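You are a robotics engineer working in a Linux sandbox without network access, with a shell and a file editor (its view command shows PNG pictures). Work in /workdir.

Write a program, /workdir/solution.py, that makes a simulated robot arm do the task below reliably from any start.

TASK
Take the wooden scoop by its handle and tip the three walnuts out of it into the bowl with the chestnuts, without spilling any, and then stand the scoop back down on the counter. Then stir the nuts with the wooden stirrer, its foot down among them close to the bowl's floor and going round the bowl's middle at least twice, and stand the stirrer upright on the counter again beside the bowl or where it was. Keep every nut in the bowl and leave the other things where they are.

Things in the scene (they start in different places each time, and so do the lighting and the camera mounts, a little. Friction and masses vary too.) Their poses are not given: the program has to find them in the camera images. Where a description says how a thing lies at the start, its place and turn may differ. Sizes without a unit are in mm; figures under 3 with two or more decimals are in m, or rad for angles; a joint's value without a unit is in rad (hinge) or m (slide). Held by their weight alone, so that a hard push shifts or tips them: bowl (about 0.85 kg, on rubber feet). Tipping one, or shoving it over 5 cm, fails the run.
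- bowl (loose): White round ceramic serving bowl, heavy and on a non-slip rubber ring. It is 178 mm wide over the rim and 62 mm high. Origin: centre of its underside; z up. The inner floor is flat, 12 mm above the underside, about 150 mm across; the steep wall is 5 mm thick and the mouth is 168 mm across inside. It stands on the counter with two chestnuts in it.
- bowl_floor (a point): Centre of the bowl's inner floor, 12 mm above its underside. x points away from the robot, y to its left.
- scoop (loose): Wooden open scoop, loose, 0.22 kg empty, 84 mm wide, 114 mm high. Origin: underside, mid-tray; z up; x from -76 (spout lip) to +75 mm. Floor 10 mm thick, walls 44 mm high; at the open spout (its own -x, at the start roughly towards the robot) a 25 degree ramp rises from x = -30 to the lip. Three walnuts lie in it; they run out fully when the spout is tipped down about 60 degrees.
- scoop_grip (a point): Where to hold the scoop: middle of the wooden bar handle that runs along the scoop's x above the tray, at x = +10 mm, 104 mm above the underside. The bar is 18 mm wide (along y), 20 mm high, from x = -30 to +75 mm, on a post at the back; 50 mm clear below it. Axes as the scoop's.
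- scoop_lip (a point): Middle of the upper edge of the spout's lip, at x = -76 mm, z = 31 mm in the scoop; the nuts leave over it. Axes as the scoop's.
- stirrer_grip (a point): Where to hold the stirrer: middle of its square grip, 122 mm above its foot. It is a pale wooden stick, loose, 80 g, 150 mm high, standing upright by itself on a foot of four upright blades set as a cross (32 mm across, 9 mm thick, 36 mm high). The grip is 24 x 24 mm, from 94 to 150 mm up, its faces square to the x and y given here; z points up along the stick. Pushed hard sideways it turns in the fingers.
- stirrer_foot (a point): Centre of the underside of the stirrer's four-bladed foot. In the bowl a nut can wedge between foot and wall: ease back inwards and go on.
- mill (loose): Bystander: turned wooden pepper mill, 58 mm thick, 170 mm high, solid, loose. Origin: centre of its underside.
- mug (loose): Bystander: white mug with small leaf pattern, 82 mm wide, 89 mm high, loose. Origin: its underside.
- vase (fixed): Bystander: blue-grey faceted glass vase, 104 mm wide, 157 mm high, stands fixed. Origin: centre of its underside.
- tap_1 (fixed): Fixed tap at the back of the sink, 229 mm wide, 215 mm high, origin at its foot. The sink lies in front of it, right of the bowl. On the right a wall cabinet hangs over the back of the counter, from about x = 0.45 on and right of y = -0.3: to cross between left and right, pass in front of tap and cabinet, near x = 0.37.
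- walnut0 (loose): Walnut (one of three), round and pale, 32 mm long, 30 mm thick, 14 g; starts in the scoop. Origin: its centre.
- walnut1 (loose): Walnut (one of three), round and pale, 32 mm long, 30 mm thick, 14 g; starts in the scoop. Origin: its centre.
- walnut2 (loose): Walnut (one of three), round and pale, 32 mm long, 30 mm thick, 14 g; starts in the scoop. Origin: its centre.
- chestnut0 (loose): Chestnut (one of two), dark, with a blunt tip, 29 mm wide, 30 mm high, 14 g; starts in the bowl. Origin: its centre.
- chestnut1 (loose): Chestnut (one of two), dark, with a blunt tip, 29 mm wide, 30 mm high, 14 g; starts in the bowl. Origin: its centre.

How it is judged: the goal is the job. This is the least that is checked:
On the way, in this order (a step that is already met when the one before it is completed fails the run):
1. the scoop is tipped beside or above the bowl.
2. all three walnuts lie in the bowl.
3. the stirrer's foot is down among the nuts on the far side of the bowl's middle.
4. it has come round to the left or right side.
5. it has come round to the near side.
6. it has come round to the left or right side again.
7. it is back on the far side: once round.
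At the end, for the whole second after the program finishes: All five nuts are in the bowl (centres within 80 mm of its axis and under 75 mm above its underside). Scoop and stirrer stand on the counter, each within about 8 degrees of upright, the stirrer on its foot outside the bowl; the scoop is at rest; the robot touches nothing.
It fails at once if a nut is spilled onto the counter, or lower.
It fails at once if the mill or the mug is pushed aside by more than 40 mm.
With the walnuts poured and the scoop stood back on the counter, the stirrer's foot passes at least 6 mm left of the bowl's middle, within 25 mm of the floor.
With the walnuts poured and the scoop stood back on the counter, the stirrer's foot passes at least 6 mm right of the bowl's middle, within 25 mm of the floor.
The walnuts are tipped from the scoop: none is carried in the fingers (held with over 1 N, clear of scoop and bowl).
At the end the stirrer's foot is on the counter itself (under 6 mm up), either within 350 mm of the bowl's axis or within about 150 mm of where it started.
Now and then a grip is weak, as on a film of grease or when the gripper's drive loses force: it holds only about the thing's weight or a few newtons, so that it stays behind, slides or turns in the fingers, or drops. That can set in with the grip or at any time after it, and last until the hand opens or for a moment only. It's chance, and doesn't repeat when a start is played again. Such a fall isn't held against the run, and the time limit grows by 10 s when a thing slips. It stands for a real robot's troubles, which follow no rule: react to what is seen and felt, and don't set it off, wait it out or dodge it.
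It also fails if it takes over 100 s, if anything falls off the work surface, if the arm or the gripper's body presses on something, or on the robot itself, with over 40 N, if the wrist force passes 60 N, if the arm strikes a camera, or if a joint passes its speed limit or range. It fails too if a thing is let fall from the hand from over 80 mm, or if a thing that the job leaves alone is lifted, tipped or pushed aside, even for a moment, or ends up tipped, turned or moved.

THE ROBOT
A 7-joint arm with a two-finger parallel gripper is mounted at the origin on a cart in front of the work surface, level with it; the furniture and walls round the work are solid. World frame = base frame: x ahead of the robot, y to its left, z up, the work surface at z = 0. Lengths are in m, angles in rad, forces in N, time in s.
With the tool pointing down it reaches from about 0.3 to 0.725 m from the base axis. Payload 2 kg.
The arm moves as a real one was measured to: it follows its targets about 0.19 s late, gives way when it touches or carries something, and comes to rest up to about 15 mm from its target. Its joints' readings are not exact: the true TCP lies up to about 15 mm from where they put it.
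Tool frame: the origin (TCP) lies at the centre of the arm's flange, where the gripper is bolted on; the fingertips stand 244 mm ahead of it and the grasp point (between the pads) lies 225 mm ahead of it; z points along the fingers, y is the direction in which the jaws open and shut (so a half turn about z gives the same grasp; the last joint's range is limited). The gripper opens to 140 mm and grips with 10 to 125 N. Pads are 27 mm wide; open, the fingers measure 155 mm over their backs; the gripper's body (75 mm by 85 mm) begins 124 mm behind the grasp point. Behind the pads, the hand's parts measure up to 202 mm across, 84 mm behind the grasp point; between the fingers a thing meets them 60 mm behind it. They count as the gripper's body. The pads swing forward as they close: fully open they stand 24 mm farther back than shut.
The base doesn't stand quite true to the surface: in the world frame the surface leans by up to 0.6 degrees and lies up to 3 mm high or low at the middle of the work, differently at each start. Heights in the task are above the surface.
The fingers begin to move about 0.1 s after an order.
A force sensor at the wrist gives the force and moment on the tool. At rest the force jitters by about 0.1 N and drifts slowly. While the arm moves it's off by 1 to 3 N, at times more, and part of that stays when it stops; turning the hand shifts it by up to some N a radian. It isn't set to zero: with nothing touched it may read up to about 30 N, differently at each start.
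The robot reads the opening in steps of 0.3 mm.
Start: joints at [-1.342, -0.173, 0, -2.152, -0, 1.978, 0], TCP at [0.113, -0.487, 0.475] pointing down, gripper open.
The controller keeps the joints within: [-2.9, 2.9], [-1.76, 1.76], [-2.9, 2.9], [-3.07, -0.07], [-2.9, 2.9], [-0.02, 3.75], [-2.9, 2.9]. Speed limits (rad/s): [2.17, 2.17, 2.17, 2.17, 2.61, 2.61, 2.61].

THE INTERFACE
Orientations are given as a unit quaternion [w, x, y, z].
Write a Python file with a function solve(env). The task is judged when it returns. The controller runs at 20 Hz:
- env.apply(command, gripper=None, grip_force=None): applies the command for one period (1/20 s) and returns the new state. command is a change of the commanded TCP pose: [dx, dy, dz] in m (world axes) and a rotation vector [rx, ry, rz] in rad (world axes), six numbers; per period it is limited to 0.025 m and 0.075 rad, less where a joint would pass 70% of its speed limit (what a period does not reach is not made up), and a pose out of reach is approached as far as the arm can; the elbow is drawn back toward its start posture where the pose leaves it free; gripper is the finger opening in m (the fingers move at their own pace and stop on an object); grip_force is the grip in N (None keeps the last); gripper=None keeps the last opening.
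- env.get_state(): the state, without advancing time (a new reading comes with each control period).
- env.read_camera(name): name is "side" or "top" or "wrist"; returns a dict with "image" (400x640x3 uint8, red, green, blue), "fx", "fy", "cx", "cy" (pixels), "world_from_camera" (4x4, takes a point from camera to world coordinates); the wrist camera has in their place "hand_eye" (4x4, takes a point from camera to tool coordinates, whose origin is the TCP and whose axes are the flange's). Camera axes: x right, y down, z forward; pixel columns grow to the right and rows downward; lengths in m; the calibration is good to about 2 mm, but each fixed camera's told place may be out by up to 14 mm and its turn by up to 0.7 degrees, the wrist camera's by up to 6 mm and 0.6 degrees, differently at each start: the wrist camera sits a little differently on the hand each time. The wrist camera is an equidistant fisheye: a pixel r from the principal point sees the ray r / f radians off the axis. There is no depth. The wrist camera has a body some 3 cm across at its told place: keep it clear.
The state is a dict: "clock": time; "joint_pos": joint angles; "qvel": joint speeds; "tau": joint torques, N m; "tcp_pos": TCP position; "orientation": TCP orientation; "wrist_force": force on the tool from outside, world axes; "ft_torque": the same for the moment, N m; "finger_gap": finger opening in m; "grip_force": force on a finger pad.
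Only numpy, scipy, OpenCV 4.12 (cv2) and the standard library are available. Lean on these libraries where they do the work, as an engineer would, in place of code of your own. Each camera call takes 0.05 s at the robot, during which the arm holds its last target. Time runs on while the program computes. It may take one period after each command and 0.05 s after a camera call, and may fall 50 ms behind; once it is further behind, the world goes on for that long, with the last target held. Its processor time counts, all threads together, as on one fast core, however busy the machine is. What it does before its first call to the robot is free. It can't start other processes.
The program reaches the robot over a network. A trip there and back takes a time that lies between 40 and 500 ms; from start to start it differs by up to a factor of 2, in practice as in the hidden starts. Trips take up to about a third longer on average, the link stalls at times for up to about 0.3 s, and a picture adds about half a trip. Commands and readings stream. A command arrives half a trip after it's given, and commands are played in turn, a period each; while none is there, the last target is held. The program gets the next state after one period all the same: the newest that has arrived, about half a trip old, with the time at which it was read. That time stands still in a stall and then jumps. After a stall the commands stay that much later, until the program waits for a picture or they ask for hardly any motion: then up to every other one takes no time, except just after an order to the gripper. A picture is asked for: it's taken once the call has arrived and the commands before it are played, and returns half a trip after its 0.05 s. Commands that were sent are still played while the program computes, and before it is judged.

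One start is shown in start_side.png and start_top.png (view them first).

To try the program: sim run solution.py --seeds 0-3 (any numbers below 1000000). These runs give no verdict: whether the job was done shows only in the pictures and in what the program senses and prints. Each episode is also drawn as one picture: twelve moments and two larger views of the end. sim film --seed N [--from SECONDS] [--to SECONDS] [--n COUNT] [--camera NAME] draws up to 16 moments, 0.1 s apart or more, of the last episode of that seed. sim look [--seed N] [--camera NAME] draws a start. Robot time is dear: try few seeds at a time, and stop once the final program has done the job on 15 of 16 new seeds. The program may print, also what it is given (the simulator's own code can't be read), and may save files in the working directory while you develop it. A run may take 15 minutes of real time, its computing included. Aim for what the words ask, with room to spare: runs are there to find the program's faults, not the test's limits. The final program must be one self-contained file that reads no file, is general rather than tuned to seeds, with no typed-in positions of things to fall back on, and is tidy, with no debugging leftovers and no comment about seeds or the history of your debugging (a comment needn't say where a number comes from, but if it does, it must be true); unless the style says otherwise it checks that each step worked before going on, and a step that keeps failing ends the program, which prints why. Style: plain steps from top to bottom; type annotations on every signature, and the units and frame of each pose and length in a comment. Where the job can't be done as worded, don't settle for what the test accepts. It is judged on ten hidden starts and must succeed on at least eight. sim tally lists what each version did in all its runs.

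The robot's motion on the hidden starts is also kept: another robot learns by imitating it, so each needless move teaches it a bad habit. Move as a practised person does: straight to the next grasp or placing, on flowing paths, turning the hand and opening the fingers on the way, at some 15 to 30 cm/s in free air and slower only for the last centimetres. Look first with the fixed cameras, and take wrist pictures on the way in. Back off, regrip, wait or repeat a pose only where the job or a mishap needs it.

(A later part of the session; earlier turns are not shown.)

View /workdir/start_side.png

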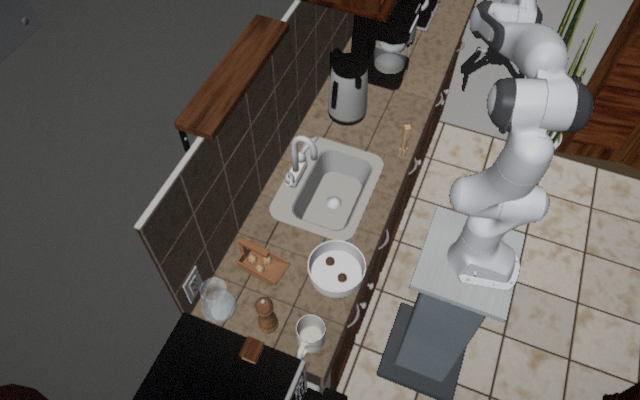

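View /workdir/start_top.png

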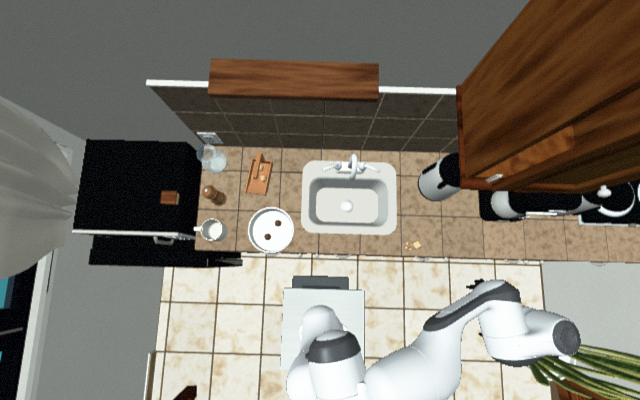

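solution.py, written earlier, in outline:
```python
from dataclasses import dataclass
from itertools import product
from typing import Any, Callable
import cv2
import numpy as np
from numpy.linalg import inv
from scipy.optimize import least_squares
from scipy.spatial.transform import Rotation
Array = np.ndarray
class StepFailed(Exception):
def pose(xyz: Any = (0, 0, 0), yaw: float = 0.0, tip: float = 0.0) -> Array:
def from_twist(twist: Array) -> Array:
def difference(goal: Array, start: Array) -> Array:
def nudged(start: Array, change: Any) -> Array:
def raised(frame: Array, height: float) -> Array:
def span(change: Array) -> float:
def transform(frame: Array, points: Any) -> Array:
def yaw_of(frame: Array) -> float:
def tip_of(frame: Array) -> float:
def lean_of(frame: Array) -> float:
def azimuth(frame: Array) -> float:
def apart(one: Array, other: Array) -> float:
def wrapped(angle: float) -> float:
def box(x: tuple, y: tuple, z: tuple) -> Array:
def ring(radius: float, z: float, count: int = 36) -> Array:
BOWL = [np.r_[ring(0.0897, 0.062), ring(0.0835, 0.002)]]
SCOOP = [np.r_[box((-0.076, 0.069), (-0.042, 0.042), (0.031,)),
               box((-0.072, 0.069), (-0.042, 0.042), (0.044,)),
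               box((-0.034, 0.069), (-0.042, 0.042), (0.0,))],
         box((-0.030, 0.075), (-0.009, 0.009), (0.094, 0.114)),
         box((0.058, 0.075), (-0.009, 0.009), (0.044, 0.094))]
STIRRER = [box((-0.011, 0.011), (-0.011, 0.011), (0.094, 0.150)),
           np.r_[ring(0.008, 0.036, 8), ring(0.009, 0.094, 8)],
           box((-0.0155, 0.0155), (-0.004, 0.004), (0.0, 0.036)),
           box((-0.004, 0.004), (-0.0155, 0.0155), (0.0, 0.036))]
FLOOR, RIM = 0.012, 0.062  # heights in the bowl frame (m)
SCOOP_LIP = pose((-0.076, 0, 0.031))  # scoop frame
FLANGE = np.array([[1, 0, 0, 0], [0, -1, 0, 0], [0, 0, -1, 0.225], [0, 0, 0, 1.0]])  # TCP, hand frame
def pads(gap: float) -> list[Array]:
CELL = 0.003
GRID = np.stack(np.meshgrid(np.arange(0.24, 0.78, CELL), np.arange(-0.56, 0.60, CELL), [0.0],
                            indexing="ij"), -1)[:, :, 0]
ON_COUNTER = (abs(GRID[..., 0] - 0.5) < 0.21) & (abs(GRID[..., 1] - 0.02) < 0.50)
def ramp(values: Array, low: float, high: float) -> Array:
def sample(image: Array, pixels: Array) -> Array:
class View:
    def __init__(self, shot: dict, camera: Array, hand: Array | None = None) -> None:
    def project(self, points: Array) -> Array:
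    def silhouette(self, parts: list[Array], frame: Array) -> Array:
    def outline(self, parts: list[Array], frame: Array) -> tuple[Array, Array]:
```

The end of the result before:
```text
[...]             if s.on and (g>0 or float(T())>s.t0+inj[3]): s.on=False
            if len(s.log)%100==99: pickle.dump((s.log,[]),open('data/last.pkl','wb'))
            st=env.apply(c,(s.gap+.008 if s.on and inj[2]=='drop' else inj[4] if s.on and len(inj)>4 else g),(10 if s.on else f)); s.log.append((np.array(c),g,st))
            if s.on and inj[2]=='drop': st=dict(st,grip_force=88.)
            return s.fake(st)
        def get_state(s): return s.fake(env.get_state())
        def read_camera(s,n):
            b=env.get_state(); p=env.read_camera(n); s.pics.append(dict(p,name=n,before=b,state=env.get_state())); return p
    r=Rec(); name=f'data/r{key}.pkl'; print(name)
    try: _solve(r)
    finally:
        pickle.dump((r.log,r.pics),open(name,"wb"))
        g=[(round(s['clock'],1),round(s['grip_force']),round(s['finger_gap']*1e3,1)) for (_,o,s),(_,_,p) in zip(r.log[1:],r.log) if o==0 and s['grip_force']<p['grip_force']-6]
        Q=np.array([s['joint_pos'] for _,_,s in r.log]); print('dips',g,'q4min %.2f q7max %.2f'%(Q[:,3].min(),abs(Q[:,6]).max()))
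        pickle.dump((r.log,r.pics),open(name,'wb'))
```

```bash
cd /workdir && cat p1_vision.py p2_survey.py | sed -n 420,480p; cat kin.py; cat rep.py; sim tally | tail -15
```

```bash
cd /workdir && export OMP_NUM_THREADS=1 && python3 - <<'E'
import pickle,numpy as np,glob,os
from scipy.spatial.transform import Rotation as R
log,pics=pickle.load(open('data/r68873.pkl','rb'))
import solution as S
for i,(c,g,s) in enumerate(log):
    if i%6==0 and s['clock']>19:
        t=S.pose(s['tcp_pos']);t[:3,:3]=R.from_quat(np.roll(s['orientation'],-1)).as_matrix();h=t@np.linalg.inv(S.FLANGE)
        print('%.1f'%s['clock'],(h[:3,3]*1e3).round(),'y%.0f t%.0f'%(np.degrees(S.yaw_of(h)),np.degrees(S.tip_of(h))),'r%.3f'%np.hypot(*s['tcp_pos'][:2]),np.round(s['joint_pos'],2),g)
        if s['clock']>48:break
E
```

```text
    expected = view.hand @ inv(thing.grasp) @ centre
    found, share = fit_outline(view, view.maps[thing.name], parts, expected, spread)
    if share < 0.85:
        swings = [view.hand @ pose(tip=tip) @ pose((0, 0, slide))
                  for tip in np.arange(-1.5, 0.4, 0.1) for slide in (0, -0.012)]
        other, other_share = search(view, thing.name, parts, swings, 0.0, spread)
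        if other_share > share + 0.1:
            found, share = other, other_share
    if share > 0.5:
        grasp = squared(centre @ inv(found) @ view.hand)
        change = difference(grasp, thing.grasp)
        thing.shifted |= np.linalg.norm(change[:3]) > 0.014 or abs(change[4]) > 0.15
        thing.grasp = grasp


def walnuts_left(view: View, scoop: Thing) -> bool:
    """Whether a wrist picture shows a pale patch in the tray of the held scoop."""
    tray = view.silhouette([box((-0.055, 0.050), (-0.031, 0.031), (0.025,))], view.hand @ inv(scoop.grasp))
    tray = (tray > 0) & (view.hidden == 0)
    if not tray.any():
        return False
    pale = tray & (view.red < 0.7 * np.percentile(view.red[tray], 70)) & (view.bright > -0.5)
    return cv2.erode(pale.astype(np.uint8), np.ones((5, 5))).sum() > 40


def free_spot(view: View, bowl: Array) -> Array:
    """The spot near the bowl's middle (m, from its origin) with the most room between the nuts."""
    spots = np.r_[ring(0.028, 0, 16), ring(0.018, 0, 8)]
    around = np.concatenate([ring(radius, 0.027, 16) for radius in (0.008, 0.016, 0.022, 0.028)])
    taken = sample(ramp(view.red, 0.3, 0.6), view.project(bowl[:3, 3] + spots[:, None] + around))
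    return spots[np.argmin(taken @ np.repeat((8, 8, 4, 1), 16))]


def nuts_seen(view: View, bowl: Array) -> float:
    """How many nuts' worth of the bowl's floor is covered in a wrist picture; the stirrer counts as one."""
    floor = view.silhouette([ring(0.074, 0.027)], bowl) > 0
    return float(np.mean(view.red[floor] > 0.45) * (0.074 / 0.015) ** 2)
import numpy as np
from scipy.spatial.transform import Rotation as R
DH=[(0,.333,0),(0,0,-np.pi/2),(0,.316,np.pi/2),(.0825,0,np.pi/2),(-.0825,.384,-np.pi/2),(0,0,np.pi/2),(.088,0,np.pi/2)]
def fk(q):
    T=np.eye(4);Ts=[]
    for (a,d,al),t in zip(DH,q):
        ca,sa,c,s=np.cos(al),np.sin(al),np.cos(t),np.sin(t)
        T=T@np.array([[c,-s,0,a],[s*ca,c*ca,-sa,-d*sa],[s*sa,c*sa,ca,d*ca],[0,0,0,1]]);Ts.append(T)
    F=T.copy();F[:3,3]+=.107*T[:3,2];return F,Ts
q0=np.array([-1.342,-0.173,0,-2.152,0,1.978,0])
def ik(p,Rm,q,n=60):
    q=q.copy()
    for _ in range(n):
        F,Ts=fk(q);J=np.array([np.r_[np.cross(T[:3,2],F[:3,3]-T[:3,3]),T[:3,2]] for T in Ts]).T
        e=np.r_[p-F[:3,3],R.from_matrix(Rm@F[:3,:3].T).as_rotvec()]
        Ji=J.T@np.linalg.inv(J@J.T+1e-4*np.eye(6)); dq=Ji@e+(np.eye(7)-Ji@J)@(0.1*(q0-q)*[0,0,1,0,0,0,0]);q+=dq*min(1,.3/abs(dq).max())
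    return q
if __name__=='__main__':
    print(fk(q0)[0].round(3))
    for b in [(0.39,0.18),(0.39,0.31),(0.37,0.24)]:
      for yaw in (-30,-45,-60):
        q=np.array([.5,0,0,-2,0,2,.5])
        for t in (0,35,70):
            S=R.from_euler('ZY',[yaw,-t],degrees=True).as_matrix()
            lip=np.r_[np.array(b)+.025*np.array([np.cos(np.radians(yaw)),np.sin(np.radians(yaw))]),.1]
            p=lip+S@[.086,0,.073+.225]; q=ik(p,S@np.diag([1,-1,-1]),q); print(b,yaw,t,p.round(2),q.round(2),fk(q)[1][4][:3,3].round(2))
import pickle,numpy as np
import solution as S
from solution import *
np.set_printoptions(suppress=True,precision=1,linewidth=200)
def D(T): return np.r_[T[:3,3]*1e3, np.degrees(Rotation.from_matrix(T[:3,:3]).as_euler('ZYX'))].round(1)
class Fake:
    def __init__(s,p): s.p=p
    def get_state(s): return s.p['state']
    def read_camera(s,n): return s.p
def load(f):
    log,pics=pickle.load(open(f'data/{f}.pkl','rb')); e=Fake(pics[1]); a=Arm(e); a.calibrate(); V=[]
    for p in pics:
        e.p=p; a.state=p.get('before',p['state']); V.append(a.look() if p['name']=='wrist' else View(p,p['world_from_camera']))
    return log,pics,V
version 1, grab.py: 2 runs, on seeds 0-1; peak wrist force 0 N, highest fall 0 mm, largest shift of a thing to be left alone 0 mm
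version 2, explore.py: 3 runs, on seeds 5-7; peak wrist force 6 N, highest fall 0 mm, largest shift of a thing to be left alone 0 mm
version 3, dev.py: 2 runs, on seeds 6-7; peak wrist force 5 N, highest fall 53 mm, largest shift of a thing to be left alone 0 mm
version 4, dev.py: 8 runs, on seeds 8-15; peak wrist force 8 N, highest fall 53 mm, largest shift of a thing to be left alone 0 mm
version 5, dev.py: 6 runs, on seeds 16-21; peak wrist force 12 N, highest fall 52 mm, largest shift of a thing to be left alone 1 mm
version 6, dev.py: 5 runs, on seeds 16-20; peak wrist force 21 N, highest fall 56 mm, largest shift of a thing to be left alone 1 mm
version 7, dev.py: 6 runs, on seeds 22,32,43,66,78,83; peak wrist force 13 N, highest fall 54 mm, largest shift of a thing to be left alone 0 mm
version 8, dev.py: 3 runs, on seeds 22,43,66; peak wrist force 13 N, highest fall 52 mm, largest shift of a thing to be left alone 0 mm
version 9, dev.py: 3 runs, on seeds 22,43,66; peak wrist force 13 N, highest fall 68 mm, largest shift of a thing to be left alone 0 mm
version 10, dev.py: 3 runs, on seeds 19-20,66; peak wrist force 14 N, highest fall 58 mm, largest shift of a thing to be left alone 1 mm
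version 11, solution.py as it stands: 8 runs, on seeds 100-107; peak wrist force 36 N, highest fall 52 mm, largest shift of a thing to be left alone 0 mm
version 12, dev.py: 1 runs, on seeds 100; peak wrist force 9 N, highest fall 44 mm, largest shift of a thing to be left alone 0 mm
```

```text
19.3 [592. 290. 215.] y32 t14 r0.607 [ 0.45  0.13 -0.01 -1.96  0.05  2.32 -0.15] 0.046
19.6 [555. 325. 205.] y43 t15 r0.589 [ 0.46  0.09  0.04 -2.04  0.11  2.37 -0.33] 0.046
19.9 [515. 366. 201.] y56 t17 r0.573 [ 0.49  0.04  0.07 -2.12  0.2   2.42 -0.55] 0.046
20.2 [482. 401. 197.] y67 t19 r0.564 [ 0.53  0.03  0.1  -2.17  0.28  2.45 -0.73] 0.046
20.5 [472. 418. 189.] y70 t20 r0.565 [ 0.56  0.04  0.1  -2.17  0.3   2.49 -0.78] 0.046
21.1 [473. 419. 186.] y70 t20 r0.566 [ 0.56  0.05  0.1  -2.17  0.3   2.49 -0.79] 0.046
21.4 [476. 422. 186.] y69 t20 r0.568 [ 0.57  0.05  0.1  -2.18  0.3   2.52 -0.75] 0.046
21.6 [477. 431. 181.] y59 t21 r0.568 [ 0.6   0.06  0.09 -2.2   0.23  2.58 -0.51] 0.046
22.0 [475. 435. 174.] y47 t20 r0.567 [ 0.65  0.06  0.08 -2.21  0.07  2.63 -0.15] 0.046
22.2 [473. 437. 169.] y35 t20 r0.568 [ 0.7   0.07  0.06 -2.22 -0.09  2.63  0.21] 0.046
22.6 [473. 445. 165.] y23 t21 r0.572 [ 0.76  0.09  0.03 -2.2  -0.24  2.63  0.58] 0.046
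22.8 [473. 451. 164.] y11 t21 r0.584 [ 0.81  0.13  0.   -2.14 -0.34  2.56  0.88] 0.046
23.1 [473. 455. 159.] y-1 t20 r0.599 [ 0.87  0.18 -0.02 -2.06 -0.39  2.46  1.15] 0.046
23.4 [476. 455. 136.] y-6 t20 r0.610 [ 0.89  0.24 -0.04 -2.02 -0.4   2.44  1.25] 0.046
23.7 [483. 449. 121.] y-7 t19 r0.615 [ 0.9   0.28 -0.05 -2.   -0.41  2.44  1.26] 0.046
24.1 [486. 452. 120.] y-8 t20 r0.618 [ 0.9   0.29 -0.06 -1.99 -0.41  2.44  1.28] 0.0
24.3 [487. 454. 121.] y-8 t20 r0.619 [ 0.91  0.29 -0.07 -1.99 -0.42  2.44  1.28] 0.0
24.6 [487. 454. 121.] y-8 t20 r0.619 [ 0.92  0.29 -0.07 -1.99 -0.42  2.44  1.28] 0.0
24.9 [487. 453. 121.] y-8 t20 r0.619 [ 0.92  0.29 -0.08 -1.99 -0.42  2.44  1.28] 0.0
25.3 [488. 453. 121.] y-8 t20 r0.619 [ 0.92  0.29 -0.08 -1.99 -0.42  2.44  1.28] 0.0
25.6 [488. 453. 121.] y-8 t20 r0.619 [ 0.93  0.29 -0.08 -1.99 -0.42  2.44  1.28] 0.046
25.9 [489. 454. 123.] y-8 t20 r0.620 [ 0.93  0.29 -0.09 -1.98 -0.42  2.44  1.28] 0.046
26.1 [497. 457. 155.] y-9 t21 r0.627 [ 0.94  0.27 -0.09 -1.93 -0.41  2.36  1.28] 0.046
26.4 [499. 458. 223.] y-7 t22 r0.626 [ 0.94  0.19 -0.09 -1.87 -0.38  2.24  1.19] 0.046
26.8 [496. 457. 236.] y2 t19 r0.623 [ 0.92  0.17 -0.08 -1.87 -0.3   2.24  0.95] 0.046
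27.1 [496. 452. 232.] y13 t16 r0.622 [ 0.87  0.17 -0.07 -1.87 -0.2   2.24  0.69] 0.046
27.3 [495. 453. 232.] y16 t15 r0.622 [ 0.86  0.16 -0.06 -1.87 -0.17  2.24  0.61] 0.046
28.2 [491. 456. 235.] y16 t15 r0.621 [ 0.85  0.16 -0.05 -1.87 -0.16  2.24  0.6 ] 0.046
28.4 [490. 456. 234.] y17 t14 r0.621 [ 0.84  0.16 -0.05 -1.87 -0.13  2.23  0.57] 0.046
28.8 [510. 454. 214.] y18 t6 r0.664 [ 0.79  0.33 -0.05 -1.63 -0.04  2.04  0.44] 0.046
29.1 [534. 460. 158.] y19 t-5 r0.728 [ 0.73  0.66 -0.03 -1.21  0.02  1.77  0.37] 0.046
29.4 [533. 461. 114.] y20 t-13 r0.756 [ 0.71  0.92 -0.01 -0.86  0.03  1.56  0.35] 0.046
29.7 [568. 490. 133.] y20 t-7 r0.778 [ 0.7   1.06  0.   -0.58  0.03  1.51  0.35] 0.046
30.1 [569. 489. 131.] y21 t-8 r0.779 [ 0.67  1.09  0.04 -0.52  0.03  1.48  0.33] 0.046
30.4 [561. 481. 102.] y21 t-11 r0.779 [ 0.66  1.14  0.05 -0.5   0.03  1.47  0.32] 0.046
30.8 [556. 473.  56.] y21 t-13 r0.778 [ 0.66  1.18  0.06 -0.54  0.    1.51  0.32] 0.046
31.0 [554. 468.  34.] y21 t-13 r0.776 [ 0.66  1.15  0.06 -0.66 -0.01  1.58  0.32] 0.046
31.4 [551. 469.  50.] y22 t-13 r0.775 [ 0.67  1.13  0.06 -0.65 -0.01  1.55  0.32] 0.046
31.6 [545. 476. 123.] y23 t-12 r0.771 [ 0.68  1.11  0.06 -0.5  -0.01  1.4   0.32] 0.046
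31.9 [539. 470. 190.] y23 t-11 r0.757 [ 0.68  1.04  0.06 -0.46 -0.01  1.31  0.32] 0.046
32.2 [532. 465. 235.] y22 t-10 r0.743 [ 0.69  1.06  0.05 -0.29 -0.01  1.19  0.33] 0.046
32.6 [551. 488. 256.] y21 t-1 r0.745 [ 0.74  1.12  0.01 -0.14 -0.05  1.22  0.37] 0.046
32.9 [572. 520. 285.] y19 t8 r0.751 [ 0.79  1.12 -0.02 -0.1  -0.1   1.32  0.42] 0.046
33.1 [581. 534. 298.] y17 t12 r0.754 [ 0.82  1.12 -0.04 -0.09 -0.13  1.36  0.45] 0.046
33.9 [598. 517. 310.] y16 t13 r0.751 [ 0.79  1.11 -0.04 -0.08 -0.13  1.36  0.46] 0.046
34.2 [597. 517. 310.] y16 t13 r0.751 [ 0.79  1.11 -0.04 -0.08 -0.13  1.36  0.46] 0.046
34.5 [604. 521. 275.] y17 t10 r0.769 [ 0.77  1.06 -0.03 -0.26 -0.11  1.45  0.44] 0.046
34.8 [592. 493. 198.] y20 t-1 r0.776 [ 0.72  1.05 -0.02 -0.43 -0.03  1.46  0.36] 0.046
35.1 [580. 470. 121.] y22 t-8 r0.779 [ 0.66  1.13  0.03 -0.48  0.    1.46  0.29] 0.046
35.4 [570. 463.  84.] y23 t-12 r0.778 [ 0.65  1.18  0.05 -0.48  0.    1.46  0.27] 0.046
36.0 [567. 468.  85.] y24 t-12 r0.779 [ 0.65  1.18  0.06 -0.48  0.    1.46  0.26] 0.046
36.3 [566. 468.  84.] y24 t-12 r0.779 [ 0.64  1.18  0.07 -0.48  0.    1.46  0.26] 0.046
36.6 [556. 463.  62.] y24 t-14 r0.776 [ 0.64  1.22  0.08 -0.46  0.    1.44  0.25] 0.046
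36.9 [548. 461.  41.] y24 t-16 r0.775 [ 0.63  1.25  0.1  -0.47  0.    1.45  0.24] 0.046
37.2 [545. 461.  28.] y24 t-17 r0.774 [ 0.63  1.25  0.1  -0.5   0.    1.47  0.24] 0.046
37.5 [544. 460.  24.] y24 t-17 r0.774 [ 0.63  1.25  0.1  -0.5   0.    1.47  0.24] 0.046
37.8 [539. 464.  21.] y25 t-17 r0.773 [ 0.64  1.26  0.1  -0.5   0.    1.47  0.24] 0.046
38.1 [539. 464.  21.] y25 t-17 r0.773 [ 0.64  1.26  0.1  -0.5   0.    1.47  0.24] 0.0
38.4 [537. 463.  21.] y25 t-17 r0.772 [ 0.64  1.26  0.1  -0.5  -0.    1.47  0.24] 0.0
38.7 [536. 459.  22.] y25 t-18 r0.772 [ 0.64  1.26  0.09 -0.5  -0.    1.46  0.24] 0.0
39.0 [536. 459.  22.] y25 t-18 r0.772 [ 0.64  1.26  0.09 -0.5  -0.    1.46  0.24] 0.0
39.3 [530. 455.  27.] y25 t-19 r0.768 [ 0.65  1.25  0.09 -0.49 -0.    1.42  0.24] 0.0
39.6 [525. 449.  84.] y26 t-19 r0.763 [ 0.65  1.19  0.09 -0.46 -0.    1.33  0.24] 0.0
39.9 [519. 442. 163.] y26 t-18 r0.750 [ 0.65  1.08  0.09 -0.46 -0.    1.23  0.25] 0.0
40.2 [506. 429. 215.] y24 t-18 r0.733 [ 0.65  1.06  0.09 -0.35 -0.    1.09  0.28] 0.0
40.5 [510. 422. 227.] y16 t-16 r0.725 [ 0.66  1.14  0.07 -0.16 -0.    1.02  0.42] 0.0
40.8 [516. 418. 244.] y6 t-12 r0.719 [ 0.67  1.15  0.04 -0.11 -0.02  1.    0.6 ] 0.0
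41.1 [518. 411. 266.] y-7 t-7 r0.712 [ 0.69  1.13  0.01 -0.08 -0.05  0.98  0.8 ] 0.0
41.4 [516. 405. 289.] y-18 t-2 r0.703 [ 0.72  1.09 -0.02 -0.08 -0.09  0.96  0.99] 0.0
41.7 [509. 399. 309.] y-30 t3 r0.694 [ 0.75  1.07 -0.05 -0.08 -0.12  0.93  1.17] 0.0
41.9 [507. 398. 319.] y-36 t9 r0.691 [ 0.79  1.06 -0.08 -0.08 -0.17  0.92  1.27] 0.0
42.3 [507. 409. 309.] y-40 t23 r0.702 [ 0.92  1.11 -0.18 -0.08 -0.31  0.94  1.3 ] 0.0
42.6 [515. 423. 287.] y-44 t35 r0.717 [ 1.01  1.2  -0.26 -0.08 -0.42  0.99  1.35] 0.0
42.9 [519. 433. 264.] y-47 t47 r0.729 [ 1.08  1.29 -0.33 -0.08 -0.52  1.02  1.43] 0.0
43.2 [519. 438. 236.] y-51 t59 r0.736 [ 1.14  1.41 -0.39 -0.08 -0.62  1.04  1.53] 0.0
43.5 [516. 439. 216.] y-53 t68 r0.736 [ 1.18  1.49 -0.44 -0.08 -0.68  1.04  1.61] 0.0
44.2 [532. 462. 216.] y-50 t69 r0.746 [ 1.19  1.51 -0.45 -0.08 -0.72  1.12  1.68] 0.0
44.5 [537. 467. 205.] y-50 t70 r0.749 [ 1.19  1.52 -0.45 -0.1  -0.72  1.15  1.71] 0.0
44.8 [548. 475. 166.] y-49 t71 r0.758 [ 1.21  1.51 -0.45 -0.24 -0.72  1.24  1.81] 0.0
45.1 [551. 476. 165.] y-49 t73 r0.761 [ 1.31  1.48 -0.76 -0.39 -0.43  1.32  1.83] 0.0
45.4 [549. 475. 224.] y-50 t73 r0.761 [ 1.31  1.44 -0.88 -0.35 -0.35  1.26  1.74] 0.0
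45.7 [543. 468. 221.] y-50 t71 r0.755 [ 1.25  1.48 -0.85 -0.21 -0.35  1.19  1.72] 0.0
46.3 [543. 466. 199.] y-49 t72 r0.751 [ 1.21  1.55 -0.81 -0.11 -0.39  1.18  1.72] 0.0
46.6 [544. 466. 198.] y-49 t72 r0.751 [ 1.21  1.55 -0.8  -0.11 -0.4   1.18  1.72] 0.0
46.9 [558. 466. 185.] y-49 t72 r0.757 [ 1.21  1.54 -0.78 -0.17 -0.42  1.23  1.74] 0.0
47.2 [576. 465. 166.] y-49 t73 r0.766 [ 1.27  1.49 -0.8  -0.37 -0.39  1.35  1.78] 0.0
47.5 [572. 461. 160.] y-50 t72 r0.764 [ 1.31  1.5  -0.93 -0.43 -0.25  1.37  1.79] 0.0
47.8 [572. 461. 160.] y-50 t72 r0.764 [ 1.32  1.5  -0.96 -0.44 -0.22  1.37  1.79] 0.0
48.1 [571. 462. 211.] y-50 t73 r0.764 [ 1.28  1.48 -0.98 -0.34 -0.25  1.3   1.72] 0.0
```

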